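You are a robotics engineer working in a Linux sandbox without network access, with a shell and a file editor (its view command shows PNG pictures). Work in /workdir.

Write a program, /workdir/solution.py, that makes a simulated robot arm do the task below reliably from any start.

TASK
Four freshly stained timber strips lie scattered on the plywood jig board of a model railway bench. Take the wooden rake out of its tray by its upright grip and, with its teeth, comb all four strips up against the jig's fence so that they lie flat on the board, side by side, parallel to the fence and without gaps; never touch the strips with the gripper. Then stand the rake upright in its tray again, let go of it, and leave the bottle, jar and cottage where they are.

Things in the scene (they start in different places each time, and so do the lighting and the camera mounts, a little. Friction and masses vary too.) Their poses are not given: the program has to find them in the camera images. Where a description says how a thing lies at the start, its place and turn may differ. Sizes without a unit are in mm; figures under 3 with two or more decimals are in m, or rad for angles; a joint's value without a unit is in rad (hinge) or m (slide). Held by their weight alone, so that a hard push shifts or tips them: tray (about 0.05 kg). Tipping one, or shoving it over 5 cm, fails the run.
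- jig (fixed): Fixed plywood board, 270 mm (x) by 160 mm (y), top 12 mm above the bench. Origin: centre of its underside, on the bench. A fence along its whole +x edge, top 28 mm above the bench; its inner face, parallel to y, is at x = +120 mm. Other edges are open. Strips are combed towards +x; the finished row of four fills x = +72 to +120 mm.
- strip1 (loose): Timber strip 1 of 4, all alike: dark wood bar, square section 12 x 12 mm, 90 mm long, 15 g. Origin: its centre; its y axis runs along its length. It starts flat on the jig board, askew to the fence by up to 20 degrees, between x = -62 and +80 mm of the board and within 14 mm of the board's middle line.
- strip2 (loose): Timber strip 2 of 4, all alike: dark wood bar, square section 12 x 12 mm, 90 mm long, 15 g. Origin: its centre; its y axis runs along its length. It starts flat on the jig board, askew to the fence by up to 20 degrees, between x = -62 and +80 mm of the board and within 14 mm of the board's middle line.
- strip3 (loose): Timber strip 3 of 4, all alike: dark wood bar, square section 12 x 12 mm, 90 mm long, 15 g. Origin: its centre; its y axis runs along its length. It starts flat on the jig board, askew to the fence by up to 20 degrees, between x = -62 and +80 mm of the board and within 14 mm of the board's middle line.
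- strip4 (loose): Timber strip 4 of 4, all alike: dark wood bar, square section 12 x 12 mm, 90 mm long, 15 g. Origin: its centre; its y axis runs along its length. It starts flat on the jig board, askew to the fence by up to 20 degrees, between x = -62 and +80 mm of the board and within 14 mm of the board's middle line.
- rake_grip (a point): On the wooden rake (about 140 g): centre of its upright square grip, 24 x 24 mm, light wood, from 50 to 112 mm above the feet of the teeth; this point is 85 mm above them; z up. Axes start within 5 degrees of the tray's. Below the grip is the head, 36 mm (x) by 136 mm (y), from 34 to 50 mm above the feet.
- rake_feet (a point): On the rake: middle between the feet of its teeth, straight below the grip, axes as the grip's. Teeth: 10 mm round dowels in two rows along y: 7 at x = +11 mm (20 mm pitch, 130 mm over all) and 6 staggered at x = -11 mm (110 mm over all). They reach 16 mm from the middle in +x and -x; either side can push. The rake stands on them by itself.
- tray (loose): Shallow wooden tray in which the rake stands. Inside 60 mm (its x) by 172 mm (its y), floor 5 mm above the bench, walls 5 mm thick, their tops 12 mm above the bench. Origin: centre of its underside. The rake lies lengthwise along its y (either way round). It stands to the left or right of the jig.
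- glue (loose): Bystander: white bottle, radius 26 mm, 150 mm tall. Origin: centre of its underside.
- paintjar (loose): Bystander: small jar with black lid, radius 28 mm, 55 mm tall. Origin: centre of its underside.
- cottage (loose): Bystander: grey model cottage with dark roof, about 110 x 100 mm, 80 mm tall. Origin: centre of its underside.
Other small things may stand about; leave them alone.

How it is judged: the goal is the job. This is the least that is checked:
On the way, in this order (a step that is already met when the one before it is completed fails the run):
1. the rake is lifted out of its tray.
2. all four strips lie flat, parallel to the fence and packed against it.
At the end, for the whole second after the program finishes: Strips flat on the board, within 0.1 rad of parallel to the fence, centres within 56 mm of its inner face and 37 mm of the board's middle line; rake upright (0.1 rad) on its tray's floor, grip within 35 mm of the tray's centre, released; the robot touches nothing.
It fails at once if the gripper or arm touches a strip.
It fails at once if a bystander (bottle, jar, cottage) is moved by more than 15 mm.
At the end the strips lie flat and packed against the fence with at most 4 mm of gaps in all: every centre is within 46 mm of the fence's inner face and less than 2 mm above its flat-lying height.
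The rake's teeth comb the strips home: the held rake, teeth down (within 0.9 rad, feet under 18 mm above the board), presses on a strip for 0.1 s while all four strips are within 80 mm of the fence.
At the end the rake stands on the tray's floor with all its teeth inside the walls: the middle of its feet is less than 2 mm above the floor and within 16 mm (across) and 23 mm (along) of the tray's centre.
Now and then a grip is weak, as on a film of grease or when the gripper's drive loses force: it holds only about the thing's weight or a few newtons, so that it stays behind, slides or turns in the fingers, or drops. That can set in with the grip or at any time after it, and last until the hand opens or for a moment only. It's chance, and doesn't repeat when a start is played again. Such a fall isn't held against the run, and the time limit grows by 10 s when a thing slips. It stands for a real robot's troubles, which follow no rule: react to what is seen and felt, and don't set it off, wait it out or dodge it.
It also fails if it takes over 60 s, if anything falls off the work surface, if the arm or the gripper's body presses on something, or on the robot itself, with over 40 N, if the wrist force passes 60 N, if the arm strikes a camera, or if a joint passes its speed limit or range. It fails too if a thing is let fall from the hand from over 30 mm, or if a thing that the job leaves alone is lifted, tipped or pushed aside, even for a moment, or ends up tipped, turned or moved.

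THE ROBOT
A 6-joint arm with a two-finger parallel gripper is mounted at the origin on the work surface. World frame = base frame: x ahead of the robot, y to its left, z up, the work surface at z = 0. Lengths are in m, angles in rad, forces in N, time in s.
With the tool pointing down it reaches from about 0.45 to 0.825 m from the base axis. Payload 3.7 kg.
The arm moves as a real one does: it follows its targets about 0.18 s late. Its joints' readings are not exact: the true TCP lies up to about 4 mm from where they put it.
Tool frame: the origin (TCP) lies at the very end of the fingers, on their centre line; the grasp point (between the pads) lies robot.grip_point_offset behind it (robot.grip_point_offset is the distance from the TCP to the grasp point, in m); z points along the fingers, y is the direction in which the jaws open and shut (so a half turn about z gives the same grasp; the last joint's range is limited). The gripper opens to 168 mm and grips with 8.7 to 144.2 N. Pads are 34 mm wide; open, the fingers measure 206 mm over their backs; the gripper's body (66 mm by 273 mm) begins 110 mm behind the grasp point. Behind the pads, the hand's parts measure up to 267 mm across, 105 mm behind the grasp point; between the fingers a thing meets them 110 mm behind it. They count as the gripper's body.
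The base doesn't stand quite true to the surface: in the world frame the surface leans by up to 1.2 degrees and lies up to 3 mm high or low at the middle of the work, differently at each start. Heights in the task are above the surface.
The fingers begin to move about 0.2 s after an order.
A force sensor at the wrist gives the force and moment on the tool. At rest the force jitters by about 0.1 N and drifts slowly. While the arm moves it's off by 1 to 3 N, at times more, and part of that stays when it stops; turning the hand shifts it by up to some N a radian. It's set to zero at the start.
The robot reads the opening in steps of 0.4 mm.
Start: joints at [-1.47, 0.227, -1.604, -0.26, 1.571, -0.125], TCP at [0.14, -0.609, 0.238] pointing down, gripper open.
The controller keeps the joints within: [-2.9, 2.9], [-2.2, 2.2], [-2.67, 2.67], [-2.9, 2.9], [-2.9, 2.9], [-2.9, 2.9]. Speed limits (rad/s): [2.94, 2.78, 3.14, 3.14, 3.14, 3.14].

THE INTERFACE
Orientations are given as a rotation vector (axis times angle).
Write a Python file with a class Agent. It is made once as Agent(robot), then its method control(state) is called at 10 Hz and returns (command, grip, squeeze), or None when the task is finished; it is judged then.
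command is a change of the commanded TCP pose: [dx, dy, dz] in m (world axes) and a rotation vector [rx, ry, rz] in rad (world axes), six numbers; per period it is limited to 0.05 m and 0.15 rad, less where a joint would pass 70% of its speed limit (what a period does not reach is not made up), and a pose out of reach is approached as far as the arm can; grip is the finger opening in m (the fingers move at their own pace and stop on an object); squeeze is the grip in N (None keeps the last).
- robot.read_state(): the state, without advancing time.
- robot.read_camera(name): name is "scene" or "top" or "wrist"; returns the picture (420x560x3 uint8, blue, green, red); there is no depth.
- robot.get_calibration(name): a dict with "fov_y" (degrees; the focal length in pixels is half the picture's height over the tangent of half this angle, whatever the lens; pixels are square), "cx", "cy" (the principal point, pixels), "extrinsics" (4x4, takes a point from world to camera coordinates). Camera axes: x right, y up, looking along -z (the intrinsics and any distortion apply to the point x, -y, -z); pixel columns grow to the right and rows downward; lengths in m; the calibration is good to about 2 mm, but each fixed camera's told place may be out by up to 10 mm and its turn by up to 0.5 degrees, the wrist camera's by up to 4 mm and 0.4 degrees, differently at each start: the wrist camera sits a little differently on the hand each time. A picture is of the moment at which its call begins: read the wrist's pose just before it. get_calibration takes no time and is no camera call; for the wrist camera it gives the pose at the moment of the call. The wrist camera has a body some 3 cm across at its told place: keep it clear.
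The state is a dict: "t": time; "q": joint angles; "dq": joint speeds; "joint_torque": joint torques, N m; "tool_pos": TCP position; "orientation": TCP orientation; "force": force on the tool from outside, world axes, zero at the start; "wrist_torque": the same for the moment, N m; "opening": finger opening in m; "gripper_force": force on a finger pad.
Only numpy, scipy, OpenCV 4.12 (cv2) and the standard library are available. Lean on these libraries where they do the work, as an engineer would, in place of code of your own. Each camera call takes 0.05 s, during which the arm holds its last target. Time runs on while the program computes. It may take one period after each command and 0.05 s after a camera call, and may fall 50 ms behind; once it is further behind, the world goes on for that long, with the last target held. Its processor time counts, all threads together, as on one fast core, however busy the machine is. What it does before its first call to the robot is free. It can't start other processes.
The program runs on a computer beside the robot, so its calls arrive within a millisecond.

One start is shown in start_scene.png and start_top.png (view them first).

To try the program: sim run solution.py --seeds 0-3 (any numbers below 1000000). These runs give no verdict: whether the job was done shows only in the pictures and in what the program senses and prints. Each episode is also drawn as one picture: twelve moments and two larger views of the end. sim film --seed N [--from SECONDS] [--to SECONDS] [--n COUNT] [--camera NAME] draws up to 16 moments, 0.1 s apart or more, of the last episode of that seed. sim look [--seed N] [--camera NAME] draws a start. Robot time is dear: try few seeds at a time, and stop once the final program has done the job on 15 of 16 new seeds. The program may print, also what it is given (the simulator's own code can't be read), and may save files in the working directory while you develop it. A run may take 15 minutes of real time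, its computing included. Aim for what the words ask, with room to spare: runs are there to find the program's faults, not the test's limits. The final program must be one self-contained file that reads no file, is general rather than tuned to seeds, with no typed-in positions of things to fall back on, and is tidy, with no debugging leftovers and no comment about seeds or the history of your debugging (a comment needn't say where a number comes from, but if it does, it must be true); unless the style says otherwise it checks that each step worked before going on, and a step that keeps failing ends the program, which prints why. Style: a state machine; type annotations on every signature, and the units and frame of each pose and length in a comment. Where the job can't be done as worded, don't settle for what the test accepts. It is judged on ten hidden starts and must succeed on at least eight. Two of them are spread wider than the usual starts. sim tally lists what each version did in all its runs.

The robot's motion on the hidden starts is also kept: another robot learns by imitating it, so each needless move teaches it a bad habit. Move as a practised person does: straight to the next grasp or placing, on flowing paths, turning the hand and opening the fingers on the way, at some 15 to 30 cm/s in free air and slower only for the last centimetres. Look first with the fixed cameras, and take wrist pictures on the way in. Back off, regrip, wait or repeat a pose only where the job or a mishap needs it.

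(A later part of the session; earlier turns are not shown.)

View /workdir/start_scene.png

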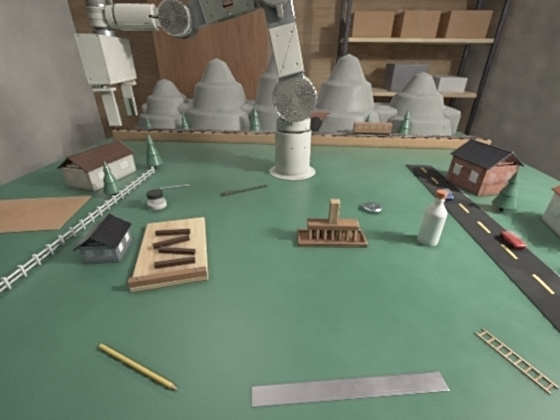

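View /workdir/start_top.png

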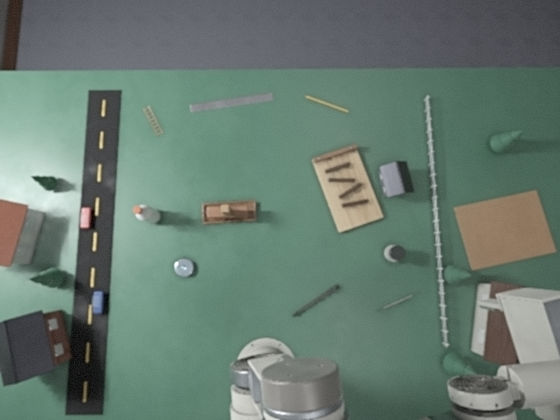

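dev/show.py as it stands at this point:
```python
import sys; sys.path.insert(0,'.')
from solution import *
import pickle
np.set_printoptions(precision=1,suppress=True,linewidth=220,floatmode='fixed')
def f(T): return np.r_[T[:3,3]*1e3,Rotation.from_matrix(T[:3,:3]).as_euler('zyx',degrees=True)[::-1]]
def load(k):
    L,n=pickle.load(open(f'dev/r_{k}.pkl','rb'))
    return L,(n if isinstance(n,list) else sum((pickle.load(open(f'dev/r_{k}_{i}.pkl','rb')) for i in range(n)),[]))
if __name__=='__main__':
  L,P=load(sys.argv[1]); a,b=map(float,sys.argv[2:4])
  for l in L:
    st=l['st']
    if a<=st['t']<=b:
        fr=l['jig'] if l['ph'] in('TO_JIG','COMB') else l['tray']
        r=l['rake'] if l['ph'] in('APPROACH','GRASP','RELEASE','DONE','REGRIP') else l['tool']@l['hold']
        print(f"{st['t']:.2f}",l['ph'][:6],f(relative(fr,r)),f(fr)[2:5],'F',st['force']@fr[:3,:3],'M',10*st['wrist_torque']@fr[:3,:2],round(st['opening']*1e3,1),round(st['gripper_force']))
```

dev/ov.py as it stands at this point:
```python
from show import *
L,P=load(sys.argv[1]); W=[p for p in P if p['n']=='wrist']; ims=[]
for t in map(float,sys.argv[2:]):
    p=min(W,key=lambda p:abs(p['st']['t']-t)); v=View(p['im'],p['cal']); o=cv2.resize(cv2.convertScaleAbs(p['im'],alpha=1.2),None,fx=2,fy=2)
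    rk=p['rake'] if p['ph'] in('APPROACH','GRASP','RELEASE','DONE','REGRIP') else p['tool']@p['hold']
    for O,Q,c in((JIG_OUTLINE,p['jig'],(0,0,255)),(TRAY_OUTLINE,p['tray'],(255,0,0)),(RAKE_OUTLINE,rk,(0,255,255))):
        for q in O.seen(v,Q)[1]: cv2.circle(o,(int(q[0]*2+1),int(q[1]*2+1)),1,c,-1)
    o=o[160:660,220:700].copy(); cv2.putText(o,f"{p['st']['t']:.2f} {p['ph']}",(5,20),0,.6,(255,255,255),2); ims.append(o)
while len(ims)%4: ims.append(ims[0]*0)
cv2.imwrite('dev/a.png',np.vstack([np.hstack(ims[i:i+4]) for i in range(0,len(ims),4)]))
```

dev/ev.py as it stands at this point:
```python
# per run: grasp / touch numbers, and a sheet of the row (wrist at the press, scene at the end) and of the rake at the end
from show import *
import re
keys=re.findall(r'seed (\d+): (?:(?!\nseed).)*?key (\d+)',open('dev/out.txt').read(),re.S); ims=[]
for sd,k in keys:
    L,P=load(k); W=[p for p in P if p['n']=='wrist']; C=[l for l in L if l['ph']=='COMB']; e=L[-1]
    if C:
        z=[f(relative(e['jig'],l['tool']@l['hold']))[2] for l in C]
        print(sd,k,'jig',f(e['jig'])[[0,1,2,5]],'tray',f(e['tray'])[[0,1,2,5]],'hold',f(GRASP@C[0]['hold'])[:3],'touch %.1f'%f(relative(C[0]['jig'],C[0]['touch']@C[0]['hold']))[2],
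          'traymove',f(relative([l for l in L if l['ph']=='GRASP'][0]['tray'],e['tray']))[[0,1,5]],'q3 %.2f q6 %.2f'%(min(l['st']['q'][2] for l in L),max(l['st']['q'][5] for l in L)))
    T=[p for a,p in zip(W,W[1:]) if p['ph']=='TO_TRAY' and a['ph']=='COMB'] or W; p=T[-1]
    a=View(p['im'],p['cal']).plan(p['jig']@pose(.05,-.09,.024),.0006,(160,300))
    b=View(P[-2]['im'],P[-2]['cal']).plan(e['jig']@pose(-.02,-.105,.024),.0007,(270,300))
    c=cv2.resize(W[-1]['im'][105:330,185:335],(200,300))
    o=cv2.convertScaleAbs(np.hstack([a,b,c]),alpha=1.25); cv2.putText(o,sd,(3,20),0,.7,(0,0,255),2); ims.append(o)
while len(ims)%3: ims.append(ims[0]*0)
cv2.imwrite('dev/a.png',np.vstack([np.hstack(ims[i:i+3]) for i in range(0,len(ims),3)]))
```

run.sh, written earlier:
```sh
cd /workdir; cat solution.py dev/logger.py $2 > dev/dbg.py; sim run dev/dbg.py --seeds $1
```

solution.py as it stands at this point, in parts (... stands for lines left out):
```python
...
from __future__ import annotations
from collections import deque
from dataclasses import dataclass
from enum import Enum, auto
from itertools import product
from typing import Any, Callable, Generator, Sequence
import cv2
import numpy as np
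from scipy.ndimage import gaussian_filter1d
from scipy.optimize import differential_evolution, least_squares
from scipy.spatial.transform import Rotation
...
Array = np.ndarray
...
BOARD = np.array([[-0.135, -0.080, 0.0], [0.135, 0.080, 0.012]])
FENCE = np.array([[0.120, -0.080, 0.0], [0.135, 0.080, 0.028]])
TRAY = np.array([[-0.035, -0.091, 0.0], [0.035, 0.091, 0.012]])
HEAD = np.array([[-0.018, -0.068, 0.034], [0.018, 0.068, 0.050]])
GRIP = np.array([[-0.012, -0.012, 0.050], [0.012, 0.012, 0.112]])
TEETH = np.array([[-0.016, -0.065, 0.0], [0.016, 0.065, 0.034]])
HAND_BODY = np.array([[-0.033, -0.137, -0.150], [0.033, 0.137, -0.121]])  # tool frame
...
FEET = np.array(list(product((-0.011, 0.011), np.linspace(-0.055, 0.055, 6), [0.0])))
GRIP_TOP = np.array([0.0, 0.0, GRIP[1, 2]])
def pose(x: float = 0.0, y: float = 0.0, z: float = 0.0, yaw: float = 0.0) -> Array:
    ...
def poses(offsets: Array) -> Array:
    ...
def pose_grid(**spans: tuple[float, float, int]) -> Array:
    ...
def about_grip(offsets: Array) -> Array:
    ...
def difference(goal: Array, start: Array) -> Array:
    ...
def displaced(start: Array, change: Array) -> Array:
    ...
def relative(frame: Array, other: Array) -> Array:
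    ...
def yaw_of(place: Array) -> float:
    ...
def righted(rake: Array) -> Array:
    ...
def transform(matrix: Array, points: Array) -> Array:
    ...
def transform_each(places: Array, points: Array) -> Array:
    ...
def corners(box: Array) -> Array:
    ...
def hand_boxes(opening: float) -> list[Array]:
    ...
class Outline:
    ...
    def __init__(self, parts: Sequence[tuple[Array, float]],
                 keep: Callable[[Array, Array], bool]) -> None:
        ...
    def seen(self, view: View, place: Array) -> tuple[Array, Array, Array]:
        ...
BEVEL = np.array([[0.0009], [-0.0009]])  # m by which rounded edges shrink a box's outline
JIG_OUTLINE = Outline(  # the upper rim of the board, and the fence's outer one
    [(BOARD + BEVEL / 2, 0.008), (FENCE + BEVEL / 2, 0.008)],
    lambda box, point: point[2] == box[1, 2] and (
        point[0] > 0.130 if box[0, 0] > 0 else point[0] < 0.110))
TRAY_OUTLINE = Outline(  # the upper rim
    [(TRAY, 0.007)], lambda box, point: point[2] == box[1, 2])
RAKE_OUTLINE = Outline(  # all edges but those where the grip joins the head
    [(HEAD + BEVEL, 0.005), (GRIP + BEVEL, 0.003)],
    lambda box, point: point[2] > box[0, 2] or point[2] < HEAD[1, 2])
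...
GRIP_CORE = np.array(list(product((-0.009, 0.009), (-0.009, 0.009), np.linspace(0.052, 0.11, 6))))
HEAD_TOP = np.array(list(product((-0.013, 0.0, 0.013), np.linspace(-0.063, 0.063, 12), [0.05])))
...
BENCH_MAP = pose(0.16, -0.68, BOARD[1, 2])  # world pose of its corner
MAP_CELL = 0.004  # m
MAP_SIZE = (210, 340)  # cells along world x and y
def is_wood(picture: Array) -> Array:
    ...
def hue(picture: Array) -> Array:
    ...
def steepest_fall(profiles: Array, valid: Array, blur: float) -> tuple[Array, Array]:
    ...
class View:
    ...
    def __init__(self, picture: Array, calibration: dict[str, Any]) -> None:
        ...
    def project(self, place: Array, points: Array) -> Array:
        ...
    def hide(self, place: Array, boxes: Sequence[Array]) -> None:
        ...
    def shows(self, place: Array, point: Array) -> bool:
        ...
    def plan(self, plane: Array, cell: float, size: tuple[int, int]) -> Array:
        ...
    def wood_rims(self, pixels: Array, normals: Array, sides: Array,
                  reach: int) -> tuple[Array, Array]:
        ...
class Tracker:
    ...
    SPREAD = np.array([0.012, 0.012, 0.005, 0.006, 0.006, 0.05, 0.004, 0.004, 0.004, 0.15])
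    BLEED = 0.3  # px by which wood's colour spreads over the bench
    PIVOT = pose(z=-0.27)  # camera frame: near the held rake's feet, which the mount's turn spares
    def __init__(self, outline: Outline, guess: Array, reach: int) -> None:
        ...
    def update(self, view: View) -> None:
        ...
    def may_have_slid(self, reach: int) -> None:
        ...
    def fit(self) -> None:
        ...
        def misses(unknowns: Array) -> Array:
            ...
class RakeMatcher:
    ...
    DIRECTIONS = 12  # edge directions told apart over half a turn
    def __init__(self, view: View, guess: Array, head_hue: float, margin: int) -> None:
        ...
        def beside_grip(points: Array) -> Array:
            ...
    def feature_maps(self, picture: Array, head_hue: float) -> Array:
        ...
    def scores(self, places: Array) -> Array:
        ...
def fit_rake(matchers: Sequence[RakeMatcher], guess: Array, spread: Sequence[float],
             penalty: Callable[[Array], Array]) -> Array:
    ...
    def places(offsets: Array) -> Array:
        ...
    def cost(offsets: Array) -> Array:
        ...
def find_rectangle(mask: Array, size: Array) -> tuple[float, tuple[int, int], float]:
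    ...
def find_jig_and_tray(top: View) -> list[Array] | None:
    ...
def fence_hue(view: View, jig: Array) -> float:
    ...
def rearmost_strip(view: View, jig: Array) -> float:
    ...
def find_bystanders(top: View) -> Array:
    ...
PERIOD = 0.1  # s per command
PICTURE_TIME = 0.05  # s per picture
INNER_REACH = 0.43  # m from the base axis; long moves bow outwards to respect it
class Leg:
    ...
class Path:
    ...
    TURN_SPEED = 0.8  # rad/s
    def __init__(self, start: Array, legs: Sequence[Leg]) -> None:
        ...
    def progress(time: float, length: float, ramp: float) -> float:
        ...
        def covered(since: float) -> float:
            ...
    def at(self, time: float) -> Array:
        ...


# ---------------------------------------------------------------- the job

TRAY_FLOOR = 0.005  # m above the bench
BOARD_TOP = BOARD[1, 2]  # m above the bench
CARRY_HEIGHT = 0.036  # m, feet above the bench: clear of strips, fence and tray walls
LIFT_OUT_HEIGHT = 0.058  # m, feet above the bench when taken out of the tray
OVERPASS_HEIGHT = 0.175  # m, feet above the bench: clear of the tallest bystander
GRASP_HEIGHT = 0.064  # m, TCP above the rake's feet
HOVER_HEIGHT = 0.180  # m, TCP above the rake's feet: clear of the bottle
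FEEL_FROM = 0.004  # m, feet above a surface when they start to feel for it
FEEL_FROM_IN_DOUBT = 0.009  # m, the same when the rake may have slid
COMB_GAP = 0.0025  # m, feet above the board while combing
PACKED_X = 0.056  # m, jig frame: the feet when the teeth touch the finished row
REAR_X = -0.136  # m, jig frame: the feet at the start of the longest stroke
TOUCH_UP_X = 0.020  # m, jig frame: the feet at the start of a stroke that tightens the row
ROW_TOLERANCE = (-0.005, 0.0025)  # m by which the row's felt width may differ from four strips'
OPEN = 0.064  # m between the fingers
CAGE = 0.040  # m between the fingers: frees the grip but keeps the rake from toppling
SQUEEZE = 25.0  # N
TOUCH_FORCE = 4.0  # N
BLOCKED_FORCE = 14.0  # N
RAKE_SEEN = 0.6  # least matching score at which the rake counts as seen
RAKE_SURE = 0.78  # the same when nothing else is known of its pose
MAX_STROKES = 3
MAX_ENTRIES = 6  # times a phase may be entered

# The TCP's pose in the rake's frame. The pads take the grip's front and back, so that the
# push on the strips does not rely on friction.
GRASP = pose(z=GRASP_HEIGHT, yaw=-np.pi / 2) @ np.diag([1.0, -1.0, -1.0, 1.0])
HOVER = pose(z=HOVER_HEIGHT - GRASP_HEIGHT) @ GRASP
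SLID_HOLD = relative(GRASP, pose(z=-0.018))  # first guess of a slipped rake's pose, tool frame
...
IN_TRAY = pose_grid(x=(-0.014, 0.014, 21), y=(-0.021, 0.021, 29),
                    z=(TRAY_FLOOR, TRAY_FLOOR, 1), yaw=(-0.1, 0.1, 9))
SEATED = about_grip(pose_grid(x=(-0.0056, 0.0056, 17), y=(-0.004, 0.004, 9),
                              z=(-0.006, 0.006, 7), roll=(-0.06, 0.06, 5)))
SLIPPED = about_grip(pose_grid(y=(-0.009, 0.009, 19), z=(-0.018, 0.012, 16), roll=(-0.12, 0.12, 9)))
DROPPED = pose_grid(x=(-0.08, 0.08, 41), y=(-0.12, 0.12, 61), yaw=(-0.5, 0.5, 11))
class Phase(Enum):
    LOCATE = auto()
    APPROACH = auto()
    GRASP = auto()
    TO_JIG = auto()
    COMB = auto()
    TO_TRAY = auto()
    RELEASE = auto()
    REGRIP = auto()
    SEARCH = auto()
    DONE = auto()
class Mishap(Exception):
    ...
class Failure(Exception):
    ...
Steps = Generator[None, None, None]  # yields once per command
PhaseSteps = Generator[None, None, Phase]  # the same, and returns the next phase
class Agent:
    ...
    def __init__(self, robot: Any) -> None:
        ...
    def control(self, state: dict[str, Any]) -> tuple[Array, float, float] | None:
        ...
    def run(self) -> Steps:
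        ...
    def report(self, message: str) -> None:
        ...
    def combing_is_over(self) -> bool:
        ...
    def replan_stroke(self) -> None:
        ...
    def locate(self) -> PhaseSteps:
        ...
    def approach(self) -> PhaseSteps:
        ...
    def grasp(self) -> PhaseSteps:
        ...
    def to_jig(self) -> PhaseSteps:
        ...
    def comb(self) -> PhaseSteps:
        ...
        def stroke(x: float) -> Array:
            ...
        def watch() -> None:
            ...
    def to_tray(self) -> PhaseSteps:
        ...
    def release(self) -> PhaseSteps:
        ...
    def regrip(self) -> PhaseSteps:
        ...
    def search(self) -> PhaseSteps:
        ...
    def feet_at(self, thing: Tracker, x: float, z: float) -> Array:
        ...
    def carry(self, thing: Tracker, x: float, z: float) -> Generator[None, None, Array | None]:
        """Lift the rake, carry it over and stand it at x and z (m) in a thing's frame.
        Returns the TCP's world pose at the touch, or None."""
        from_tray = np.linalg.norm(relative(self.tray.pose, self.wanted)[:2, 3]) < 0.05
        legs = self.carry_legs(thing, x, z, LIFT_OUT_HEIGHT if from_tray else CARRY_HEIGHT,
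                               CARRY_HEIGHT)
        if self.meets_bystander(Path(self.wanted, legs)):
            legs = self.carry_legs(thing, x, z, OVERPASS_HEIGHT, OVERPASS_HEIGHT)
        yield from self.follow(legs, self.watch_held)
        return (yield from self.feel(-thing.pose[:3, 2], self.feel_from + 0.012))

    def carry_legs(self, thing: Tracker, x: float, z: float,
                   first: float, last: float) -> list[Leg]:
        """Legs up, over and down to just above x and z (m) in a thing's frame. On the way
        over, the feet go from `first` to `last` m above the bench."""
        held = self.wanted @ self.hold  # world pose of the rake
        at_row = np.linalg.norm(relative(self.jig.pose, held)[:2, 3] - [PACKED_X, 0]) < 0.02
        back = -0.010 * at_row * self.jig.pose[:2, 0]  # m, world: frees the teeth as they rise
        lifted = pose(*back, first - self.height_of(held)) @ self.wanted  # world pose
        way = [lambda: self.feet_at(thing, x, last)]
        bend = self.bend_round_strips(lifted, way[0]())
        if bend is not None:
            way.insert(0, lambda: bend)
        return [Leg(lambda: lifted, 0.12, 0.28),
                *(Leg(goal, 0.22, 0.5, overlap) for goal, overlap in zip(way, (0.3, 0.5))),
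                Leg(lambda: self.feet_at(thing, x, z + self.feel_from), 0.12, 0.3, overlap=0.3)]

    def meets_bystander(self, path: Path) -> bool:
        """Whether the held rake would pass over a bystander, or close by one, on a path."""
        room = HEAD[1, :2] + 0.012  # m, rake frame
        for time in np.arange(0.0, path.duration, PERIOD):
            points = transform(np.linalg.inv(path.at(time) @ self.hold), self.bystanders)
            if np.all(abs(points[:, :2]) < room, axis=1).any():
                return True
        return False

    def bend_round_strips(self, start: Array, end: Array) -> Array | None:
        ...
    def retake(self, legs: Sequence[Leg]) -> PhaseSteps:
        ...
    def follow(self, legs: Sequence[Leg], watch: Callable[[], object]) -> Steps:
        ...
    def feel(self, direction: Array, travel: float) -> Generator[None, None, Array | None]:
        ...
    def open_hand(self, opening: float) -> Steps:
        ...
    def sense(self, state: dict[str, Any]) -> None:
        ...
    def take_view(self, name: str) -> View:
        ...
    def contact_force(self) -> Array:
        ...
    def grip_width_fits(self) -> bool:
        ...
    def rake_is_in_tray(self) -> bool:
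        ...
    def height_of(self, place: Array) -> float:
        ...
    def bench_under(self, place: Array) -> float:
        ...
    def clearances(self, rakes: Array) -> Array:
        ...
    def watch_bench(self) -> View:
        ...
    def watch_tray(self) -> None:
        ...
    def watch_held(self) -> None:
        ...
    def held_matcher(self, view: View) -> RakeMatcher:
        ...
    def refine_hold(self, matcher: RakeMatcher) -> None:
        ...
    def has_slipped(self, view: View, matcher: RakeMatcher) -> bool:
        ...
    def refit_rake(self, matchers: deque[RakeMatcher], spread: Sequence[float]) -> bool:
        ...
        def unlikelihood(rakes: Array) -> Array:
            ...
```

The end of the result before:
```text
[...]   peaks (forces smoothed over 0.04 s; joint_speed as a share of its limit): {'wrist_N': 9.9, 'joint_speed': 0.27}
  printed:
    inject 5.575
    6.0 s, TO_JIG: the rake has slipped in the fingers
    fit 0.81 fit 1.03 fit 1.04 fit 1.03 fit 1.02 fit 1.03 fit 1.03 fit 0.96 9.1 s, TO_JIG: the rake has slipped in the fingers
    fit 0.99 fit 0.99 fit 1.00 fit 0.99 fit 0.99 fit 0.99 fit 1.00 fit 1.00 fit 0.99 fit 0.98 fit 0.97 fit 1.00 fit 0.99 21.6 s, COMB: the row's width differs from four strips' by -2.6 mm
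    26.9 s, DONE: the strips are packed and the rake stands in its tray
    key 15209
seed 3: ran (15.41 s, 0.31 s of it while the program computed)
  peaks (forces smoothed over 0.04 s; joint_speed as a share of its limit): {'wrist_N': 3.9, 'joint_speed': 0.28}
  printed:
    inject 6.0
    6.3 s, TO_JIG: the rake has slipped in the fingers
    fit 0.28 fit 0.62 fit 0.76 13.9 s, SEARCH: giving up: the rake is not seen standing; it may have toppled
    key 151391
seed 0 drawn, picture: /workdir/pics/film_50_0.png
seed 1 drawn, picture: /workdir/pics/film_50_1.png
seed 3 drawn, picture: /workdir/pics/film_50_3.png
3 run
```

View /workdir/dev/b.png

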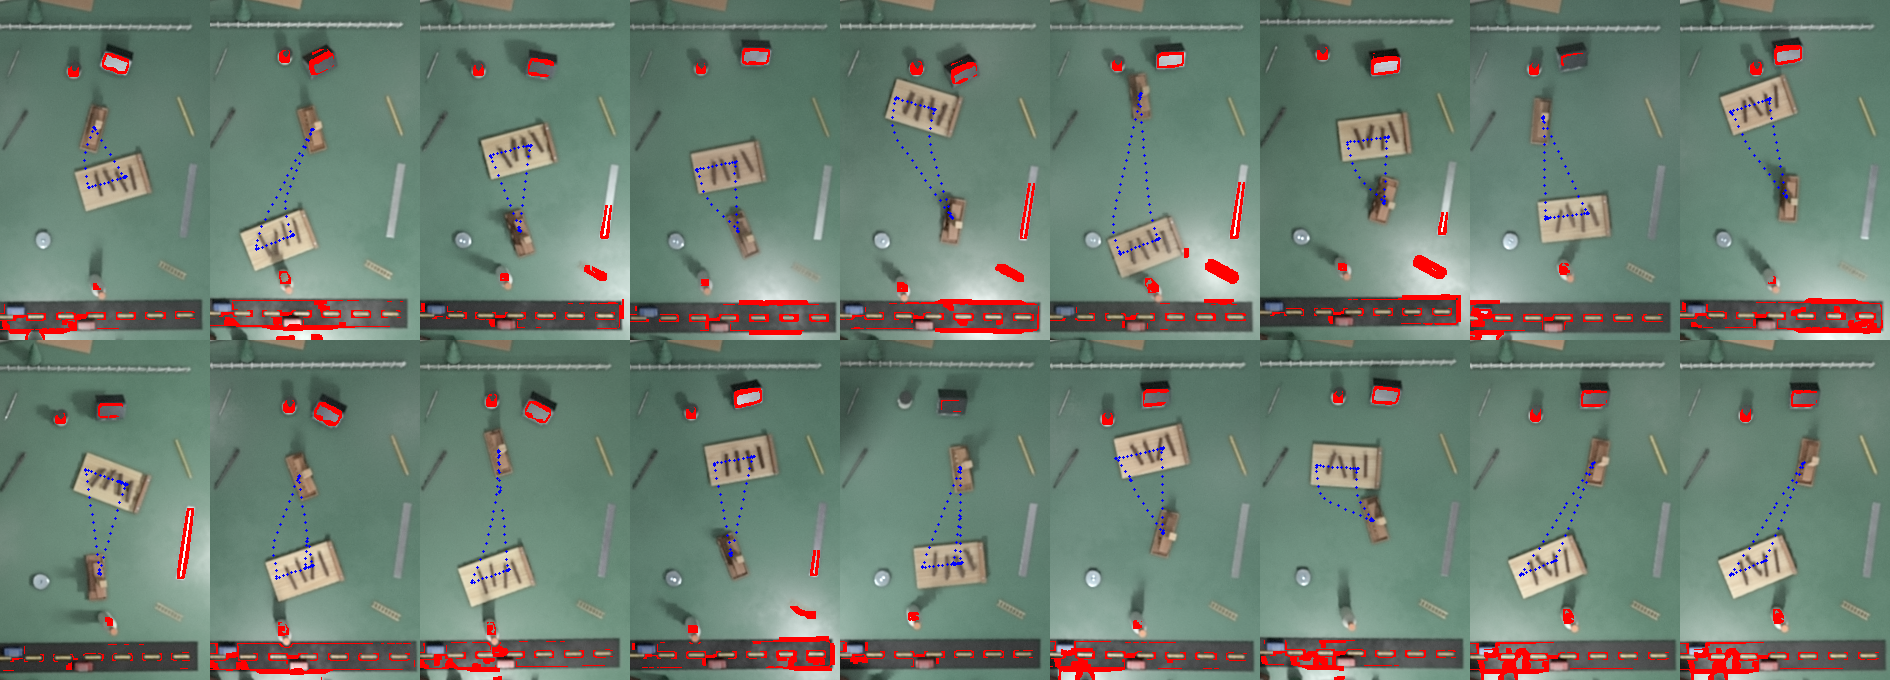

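```bash
cd /workdir; python3 dev/show.py 15209 8.2 9.3 | cut -c1-135; python3 dev/ov.py 15209 7.6 8.6 8.9 9.1; python3 - <<'E'
import sys; sys.path.insert(0,'dev')
from show import *
r=[]
for k in (220830,151391):
    L,P=load(k); r+=[P[-3]['im'][:,40:520],cv2.resize(P[-2]['im'][130:340,130:370],(480,420))]
cv2.imwrite('dev/a.png',np.vstack([cv2.imread('dev/a.png'),np.hstack(r)]))
L,P=load(15209); t=np.array([l['st']['t'] for l in L]); print([(round(t[i],2),round(d,2),L[i]['ph']) for i,d in enumerate(np.diff(t)) if d>.17])
E
```

View /workdir/dev/a.png

```text
8.27 GRASP [ 7.4 -0.2  5.6  0.6 -0.2 -3.7] [-1.6 -0.7  0.2] F [-0.4  0.1  0.1] M [-0.0  0.3] 30.3 0
8.37 GRASP [ 7.4 -0.2  5.6  0.6 -0.2 -3.7] [-1.6 -0.7  0.2] F [-0.8 -0.7  1.3] M [-1.1  1.6] 23.9 25
8.47 TO_JIG [ 85.4 369.6   2.0  -0.6  -1.5 -28.1] [ 1.5 -0.1  1.6] F [-1.0 -0.3  1.3] M [-0.4  2.3] 23.9 25
8.67 TO_JIG [ 84.5 366.4   2.0  -0.6  -1.5 -28.1] [ 1.5 -0.1  1.6] F [-0.5  0.2 -0.5] M [-0.1  0.6] 23.9 11
8.82 TO_JIG [ 83.9 367.4   3.7  -0.6  -1.3 -28.1] [ 1.5 -0.1  1.6] F [-0.2 -0.4 -2.2] M [-0.0 -0.5] 23.9 11
8.97 TO_JIG [ 84.2 367.4  16.7  -0.6  -1.4 -28.1] [ 1.5 -0.1  1.6] F [-0.7 -0.3 -1.7] M [0.6 0.5] 23.9 11
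9.12 REGRIP [10.2 -1.9 20.4  0.6 -0.0 -3.7] [-1.7 -0.7  0.2] F [-0.3 -0.0  0.3] M [0.3 0.2] 23.9 11
9.27 REGRIP [10.2 -1.9 20.4  0.6 -0.0 -3.7] [-1.7 -0.7  0.2] F [-0.7  0.3  0.9] M [-0.0  0.4] 9.3 0
[(np.float64(0.0), np.float64(0.28), 'APPROACH'), (np.float64(5.52), np.float64(0.2), 'TO_JIG'), (np.float64(6.38), np.float64(0.23), 'REGRIP'), (np.float64(6.96), np.float64(0.26), 'REGRIP'), (np.float64(8.47), np.float64(0.2), 'TO_JIG'), (np.float64(11.27), np.float64(0.46), 'SEARCH'), (np.float64(13.98), np.float64(0.2), 'TO_JIG')]
```

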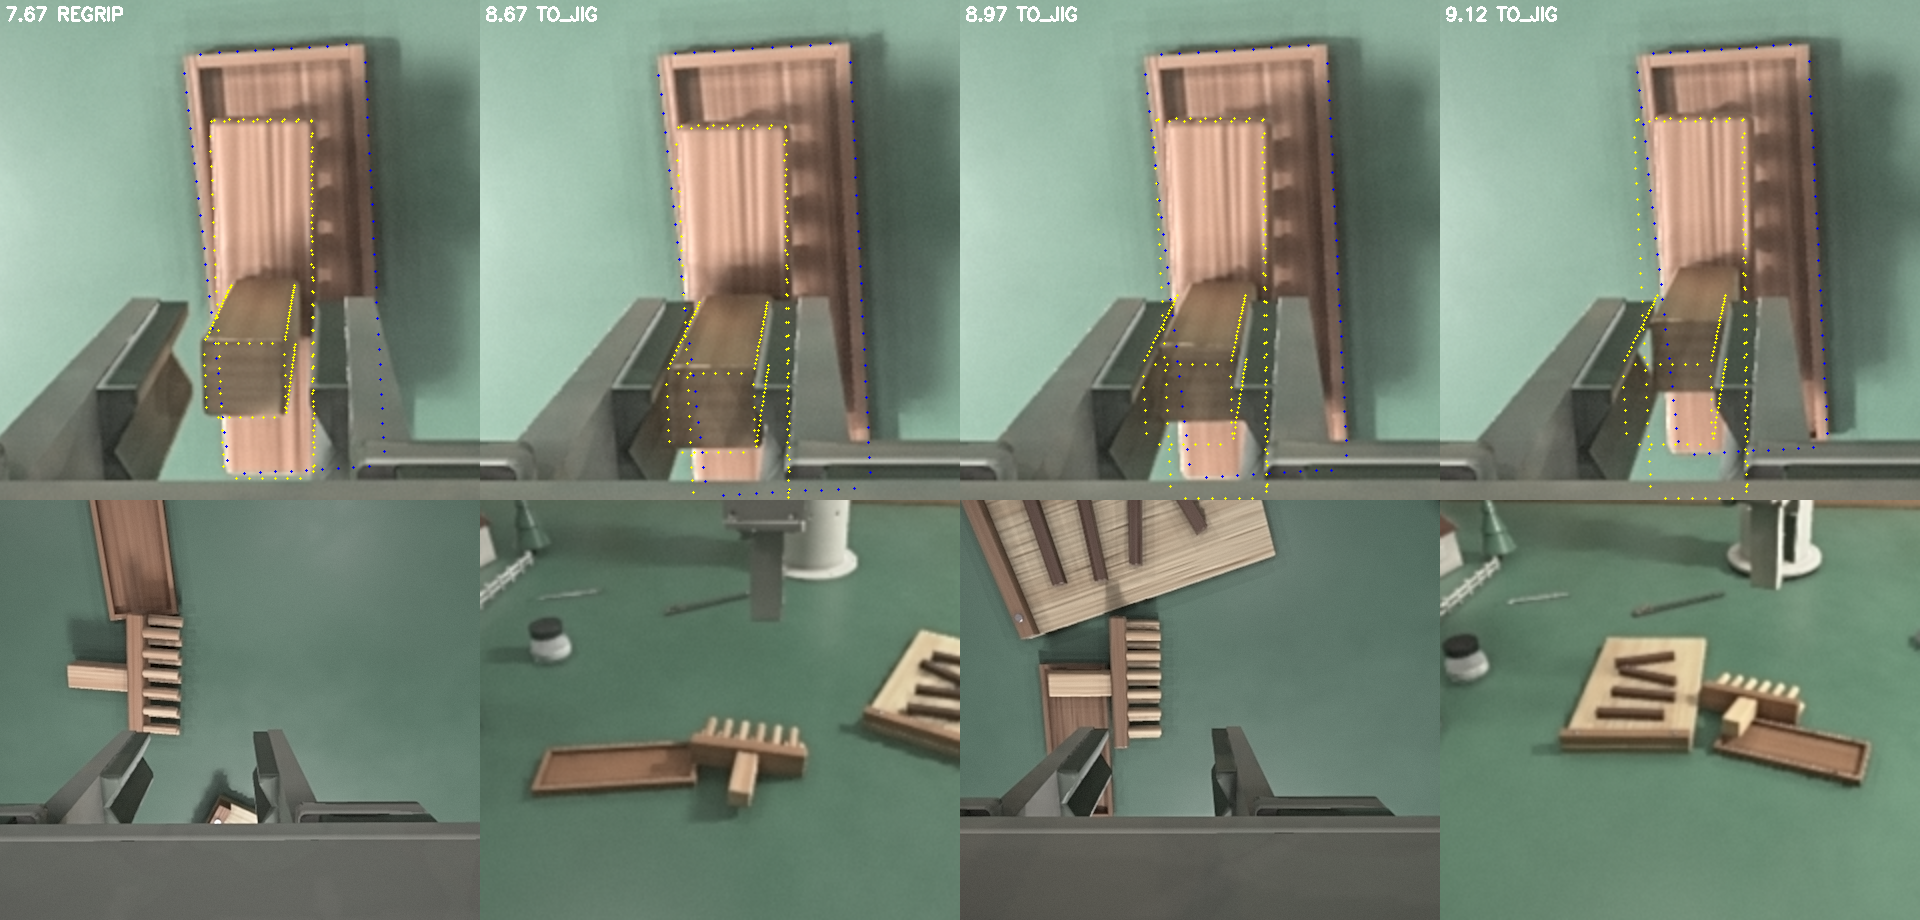

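```bash
cd /workdir; python3 - <<'E'
s=open('solution.py').read()
def rep(a,b):
    global s
    assert s.count(a)==1,(s.count(a),a); s=s.replace(a,b)
def span(a,b,new):
    global s
    i=s.index(a); j=s.index(b,i) if b else len(s); s=s[:i]+new+s[j:]
span("        from_tray = ","        yield from self.follow(legs, self.watch_held)",'''        legs = self.carry_legs(thing, x, z, CARRY_HEIGHT)
        if self.meets_bystander(Path(self.wanted, legs)):
            legs = self.carry_legs(thing, x, z, OVERPASS_HEIGHT)
''')
span("    def carry_legs(","    def meets_bystander",'''    def carry_legs(self, thing: Tracker, x: float, z: float, height: float) -> list[Leg]:
        """Legs up, over with the feet `height` m above the bench, and down to just above
        x and z (m) in a thing's frame."""
        held = self.wanted @ self.hold  # world pose of the rake
        at_row = np.linalg.norm(relative(self.jig.pose, held)[:2, 3] - [PACKED_X, 0]) < 0.02
        in_tray = np.linalg.norm(relative(self.tray.pose, held)[:2, 3]) < 0.05
        back = -0.010 * at_row * self.jig.pose[:2, 0]  # m, world: frees the teeth as they rise
        lifted = pose(*back, height - self.height_of(held)) @ self.wanted  # world pose
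        legs, overlap = [Leg(lambda: lifted, 0.12, 0.28, overlap=0.05)], 0.3
        if in_tray and thing is self.jig and height < LIFT_OUT_HEIGHT:
            crest = pose(z=LIFT_OUT_HEIGHT - height) @ lifted  # world pose
            legs, overlap = [Leg(lambda: crest, 0.12, 0.28), *legs], 0.8
        bend = self.bend_round_strips(lifted, self.feet_at(thing, x, height))
        if bend is not None:
            legs, overlap = [*legs, Leg(lambda: bend, 0.22, 0.5, overlap)], 0.5
        return [*legs, Leg(lambda: self.feet_at(thing, x, height), 0.22, 0.5, overlap),
                Leg(lambda: self.feet_at(thing, x, z + self.feel_from), 0.12, 0.3, overlap=0.3)]

''')
rep("feet above the bench when taken out of the tray","feet above the bench at the crest of the arc out of the tray")
rep("RAKE_SURE = 0.78","RAKE_SURE = 0.8")
rep("np.arange(0.0, path.duration, PERIOD)","np.arange(0.0, path.duration, 2 * PERIOD)")
open('solution.py','w').write(s)
import ast
t=ast.parse(s)
print([n.name for n in ast.walk(t) if isinstance(n,ast.FunctionDef) and (n.returns is None or any(a.annotation is None and a.arg!='self' for a in n.args.args))])
import re
print('unused',[w for w in set(re.findall(r'^(?:def |class |    def )?([A-Za-z_]\w+)(?: =|\()',s,re.M)) if len(re.findall(r'\b'+w+r'\b',s))<2])
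E
awk 'length>100{print FNR}' solution.py; grep -n -i 'seed\|todo\|debug' solution.py; md5sum solution.py; sh dev/run.sh 100-107 | grep -v drawn; python3 dev/ev.py
```

View /workdir/dev/a.png

```text
[]
unused ['control']
505
21c1baa48eead26a1ea1cf41a8d3b82d  solution.py
seed 100: ran (17.34 s, 0.09 s of it while the program computed)
  peaks (forces smoothed over 0.04 s; joint_speed as a share of its limit): {'wrist_N': 9.25, 'joint_speed': 0.32}
  printed:
    11.1 s, COMB: the row's width differs from four strips' by -2.0 mm
    15.9 s, DONE: the strips are packed and the rake stands in its tray
    key 349917
seed 101: ran (16.6 s)
  peaks (forces smoothed over 0.04 s; joint_speed as a share of its limit): {'wrist_N': 17.86, 'joint_speed': 0.3}
  printed:
    10.6 s, COMB: the row's width differs from four strips' by -0.3 mm
    15.2 s, DONE: the strips are packed and the rake stands in its tray
    key 84022
seed 102: ran (16.67 s, 0.07 s of it while the program computed)
  peaks (forces smoothed over 0.04 s; joint_speed as a share of its limit): {'wrist_N': 22.13, 'joint_speed': 0.24}
  printed:
    10.7 s, COMB: the row's width differs from four strips' by -0.0 mm
    15.3 s, DONE: the strips are packed and the rake stands in its tray
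    key 154738
seed 103: ran (18.93 s, 0.08 s of it while the program computed)
  peaks (forces smoothed over 0.04 s; joint_speed as a share of its limit): {'wrist_N': 11.53, 'joint_speed': 0.24}
  printed:
    12.5 s, COMB: the row's width differs from four strips' by +0.5 mm
    17.5 s, DONE: the strips are packed and the rake stands in its tray
    key 47415
seed 104: ran (15.95 s)
  peaks (forces smoothed over 0.04 s; joint_speed as a share of its limit): {'wrist_N': 17.84, 'joint_speed': 0.27}
  printed:
    10.4 s, COMB: the row's width differs from four strips' by -1.2 mm
    14.6 s, DONE: the strips are packed and the rake stands in its tray
    key 282349
seed 105: ran (17.83 s, 0.08 s of it while the program computed)
  peaks (forces smoothed over 0.04 s; joint_speed as a share of its limit): {'wrist_N': 9.32, 'joint_speed': 0.23}
  printed:
    11.1 s, COMB: the row's width differs from four strips' by -0.4 mm
    16.4 s, DONE: the strips are packed and the rake stands in its tray
    key 25791
seed 106: ran (14.23 s, 0.23 s of it while the program computed)
  peaks (forces smoothed over 0.04 s; joint_speed as a share of its limit): {'wrist_N': 12.73, 'joint_speed': 0.29}
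  printed:
    10.1 s, COMB: the rake has slipped in the fingers
    fit 0.62 fit 0.72 fit 0.62 12.7 s, SEARCH: giving up: the rake is not seen standing; it may have toppled
    key 1150
seed 107: ran (15.65 s, 0.05 s of it while the program computed)
  peaks (forces smoothed over 0.04 s; joint_speed as a share of its limit): {'wrist_N': 14.34, 'joint_speed': 0.23}
  printed:
    9.8 s, COMB: the row's width differs from four strips' by -0.2 mm
    14.2 s, DONE: the strips are packed and the rake stands in its tray
    key 387932
8 run
100 349917 jig [589.6 187.6  -1.5 -21.0] tray [ 546.9 -248.0   -2.0   18.8] hold [ 0.0  2.9 -1.2] touch 9.9 traymove [ 0.6 -1.3  0.2] q3 -2.35 q6 2.22
101 84022 jig [ 575.6 -238.0   -0.7    4.1] tray [474.6  82.0  -3.1  -6.1] hold [ 0.0  0.4 -1.3] touch 13.9 traymove [0.0 0.2 0.3] q3 -2.35 q6 1.70
102 154738 jig [489.6 195.5  -4.6  -9.3] tray [ 524.4 -149.1   -8.4    3.0] hold [ 0.0  2.0 -1.6] touch 10.9 traymove [-0.1  0.1  0.1] q3 -2.46 q6 2.05
103 47415 jig [ 527.4 -274.1   -5.3   16.6] tray [647.8 181.8  -2.8   7.1] hold [-2.8 -0.2 -1.5] touch 13.1 traymove [-0.2 -0.3 -0.0] q3 -2.41 q6 1.70
104 282349 jig [561.4  84.7  -1.0 -17.2] tray [ 504.5 -167.3   -3.0   -4.1] hold [ 0.7 -0.8 -1.1] touch 10.5 traymove [0.2 0.1 0.0] q3 -2.44 q6 1.96
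105 25791 jig [595.7 211.6   0.9   0.1] tray [ 493.7 -266.4    2.5    1.9] hold [-4.2  0.8 -1.2] touch 7.1 traymove [ 0.5 -0.3 -0.0] q3 -2.24 q6 1.82
106 1150 jig [ 543.1 -195.2   -2.2   -1.7] tray [624.5 195.5   3.4 -14.2] hold [-0.7  0.3 -1.2] touch 12.2 traymove [0.0 0.1 0.3] q3 -2.37 q6 1.97
107 387932 jig [493.5 150.0  -4.4  10.7] tray [ 485.5 -154.0   -0.4   22.6] hold [-0.7  1.6 -1.1] touch 11.0 traymove [ 0.8 -0.8  0.1] q3 -2.54 q6 1.54
```

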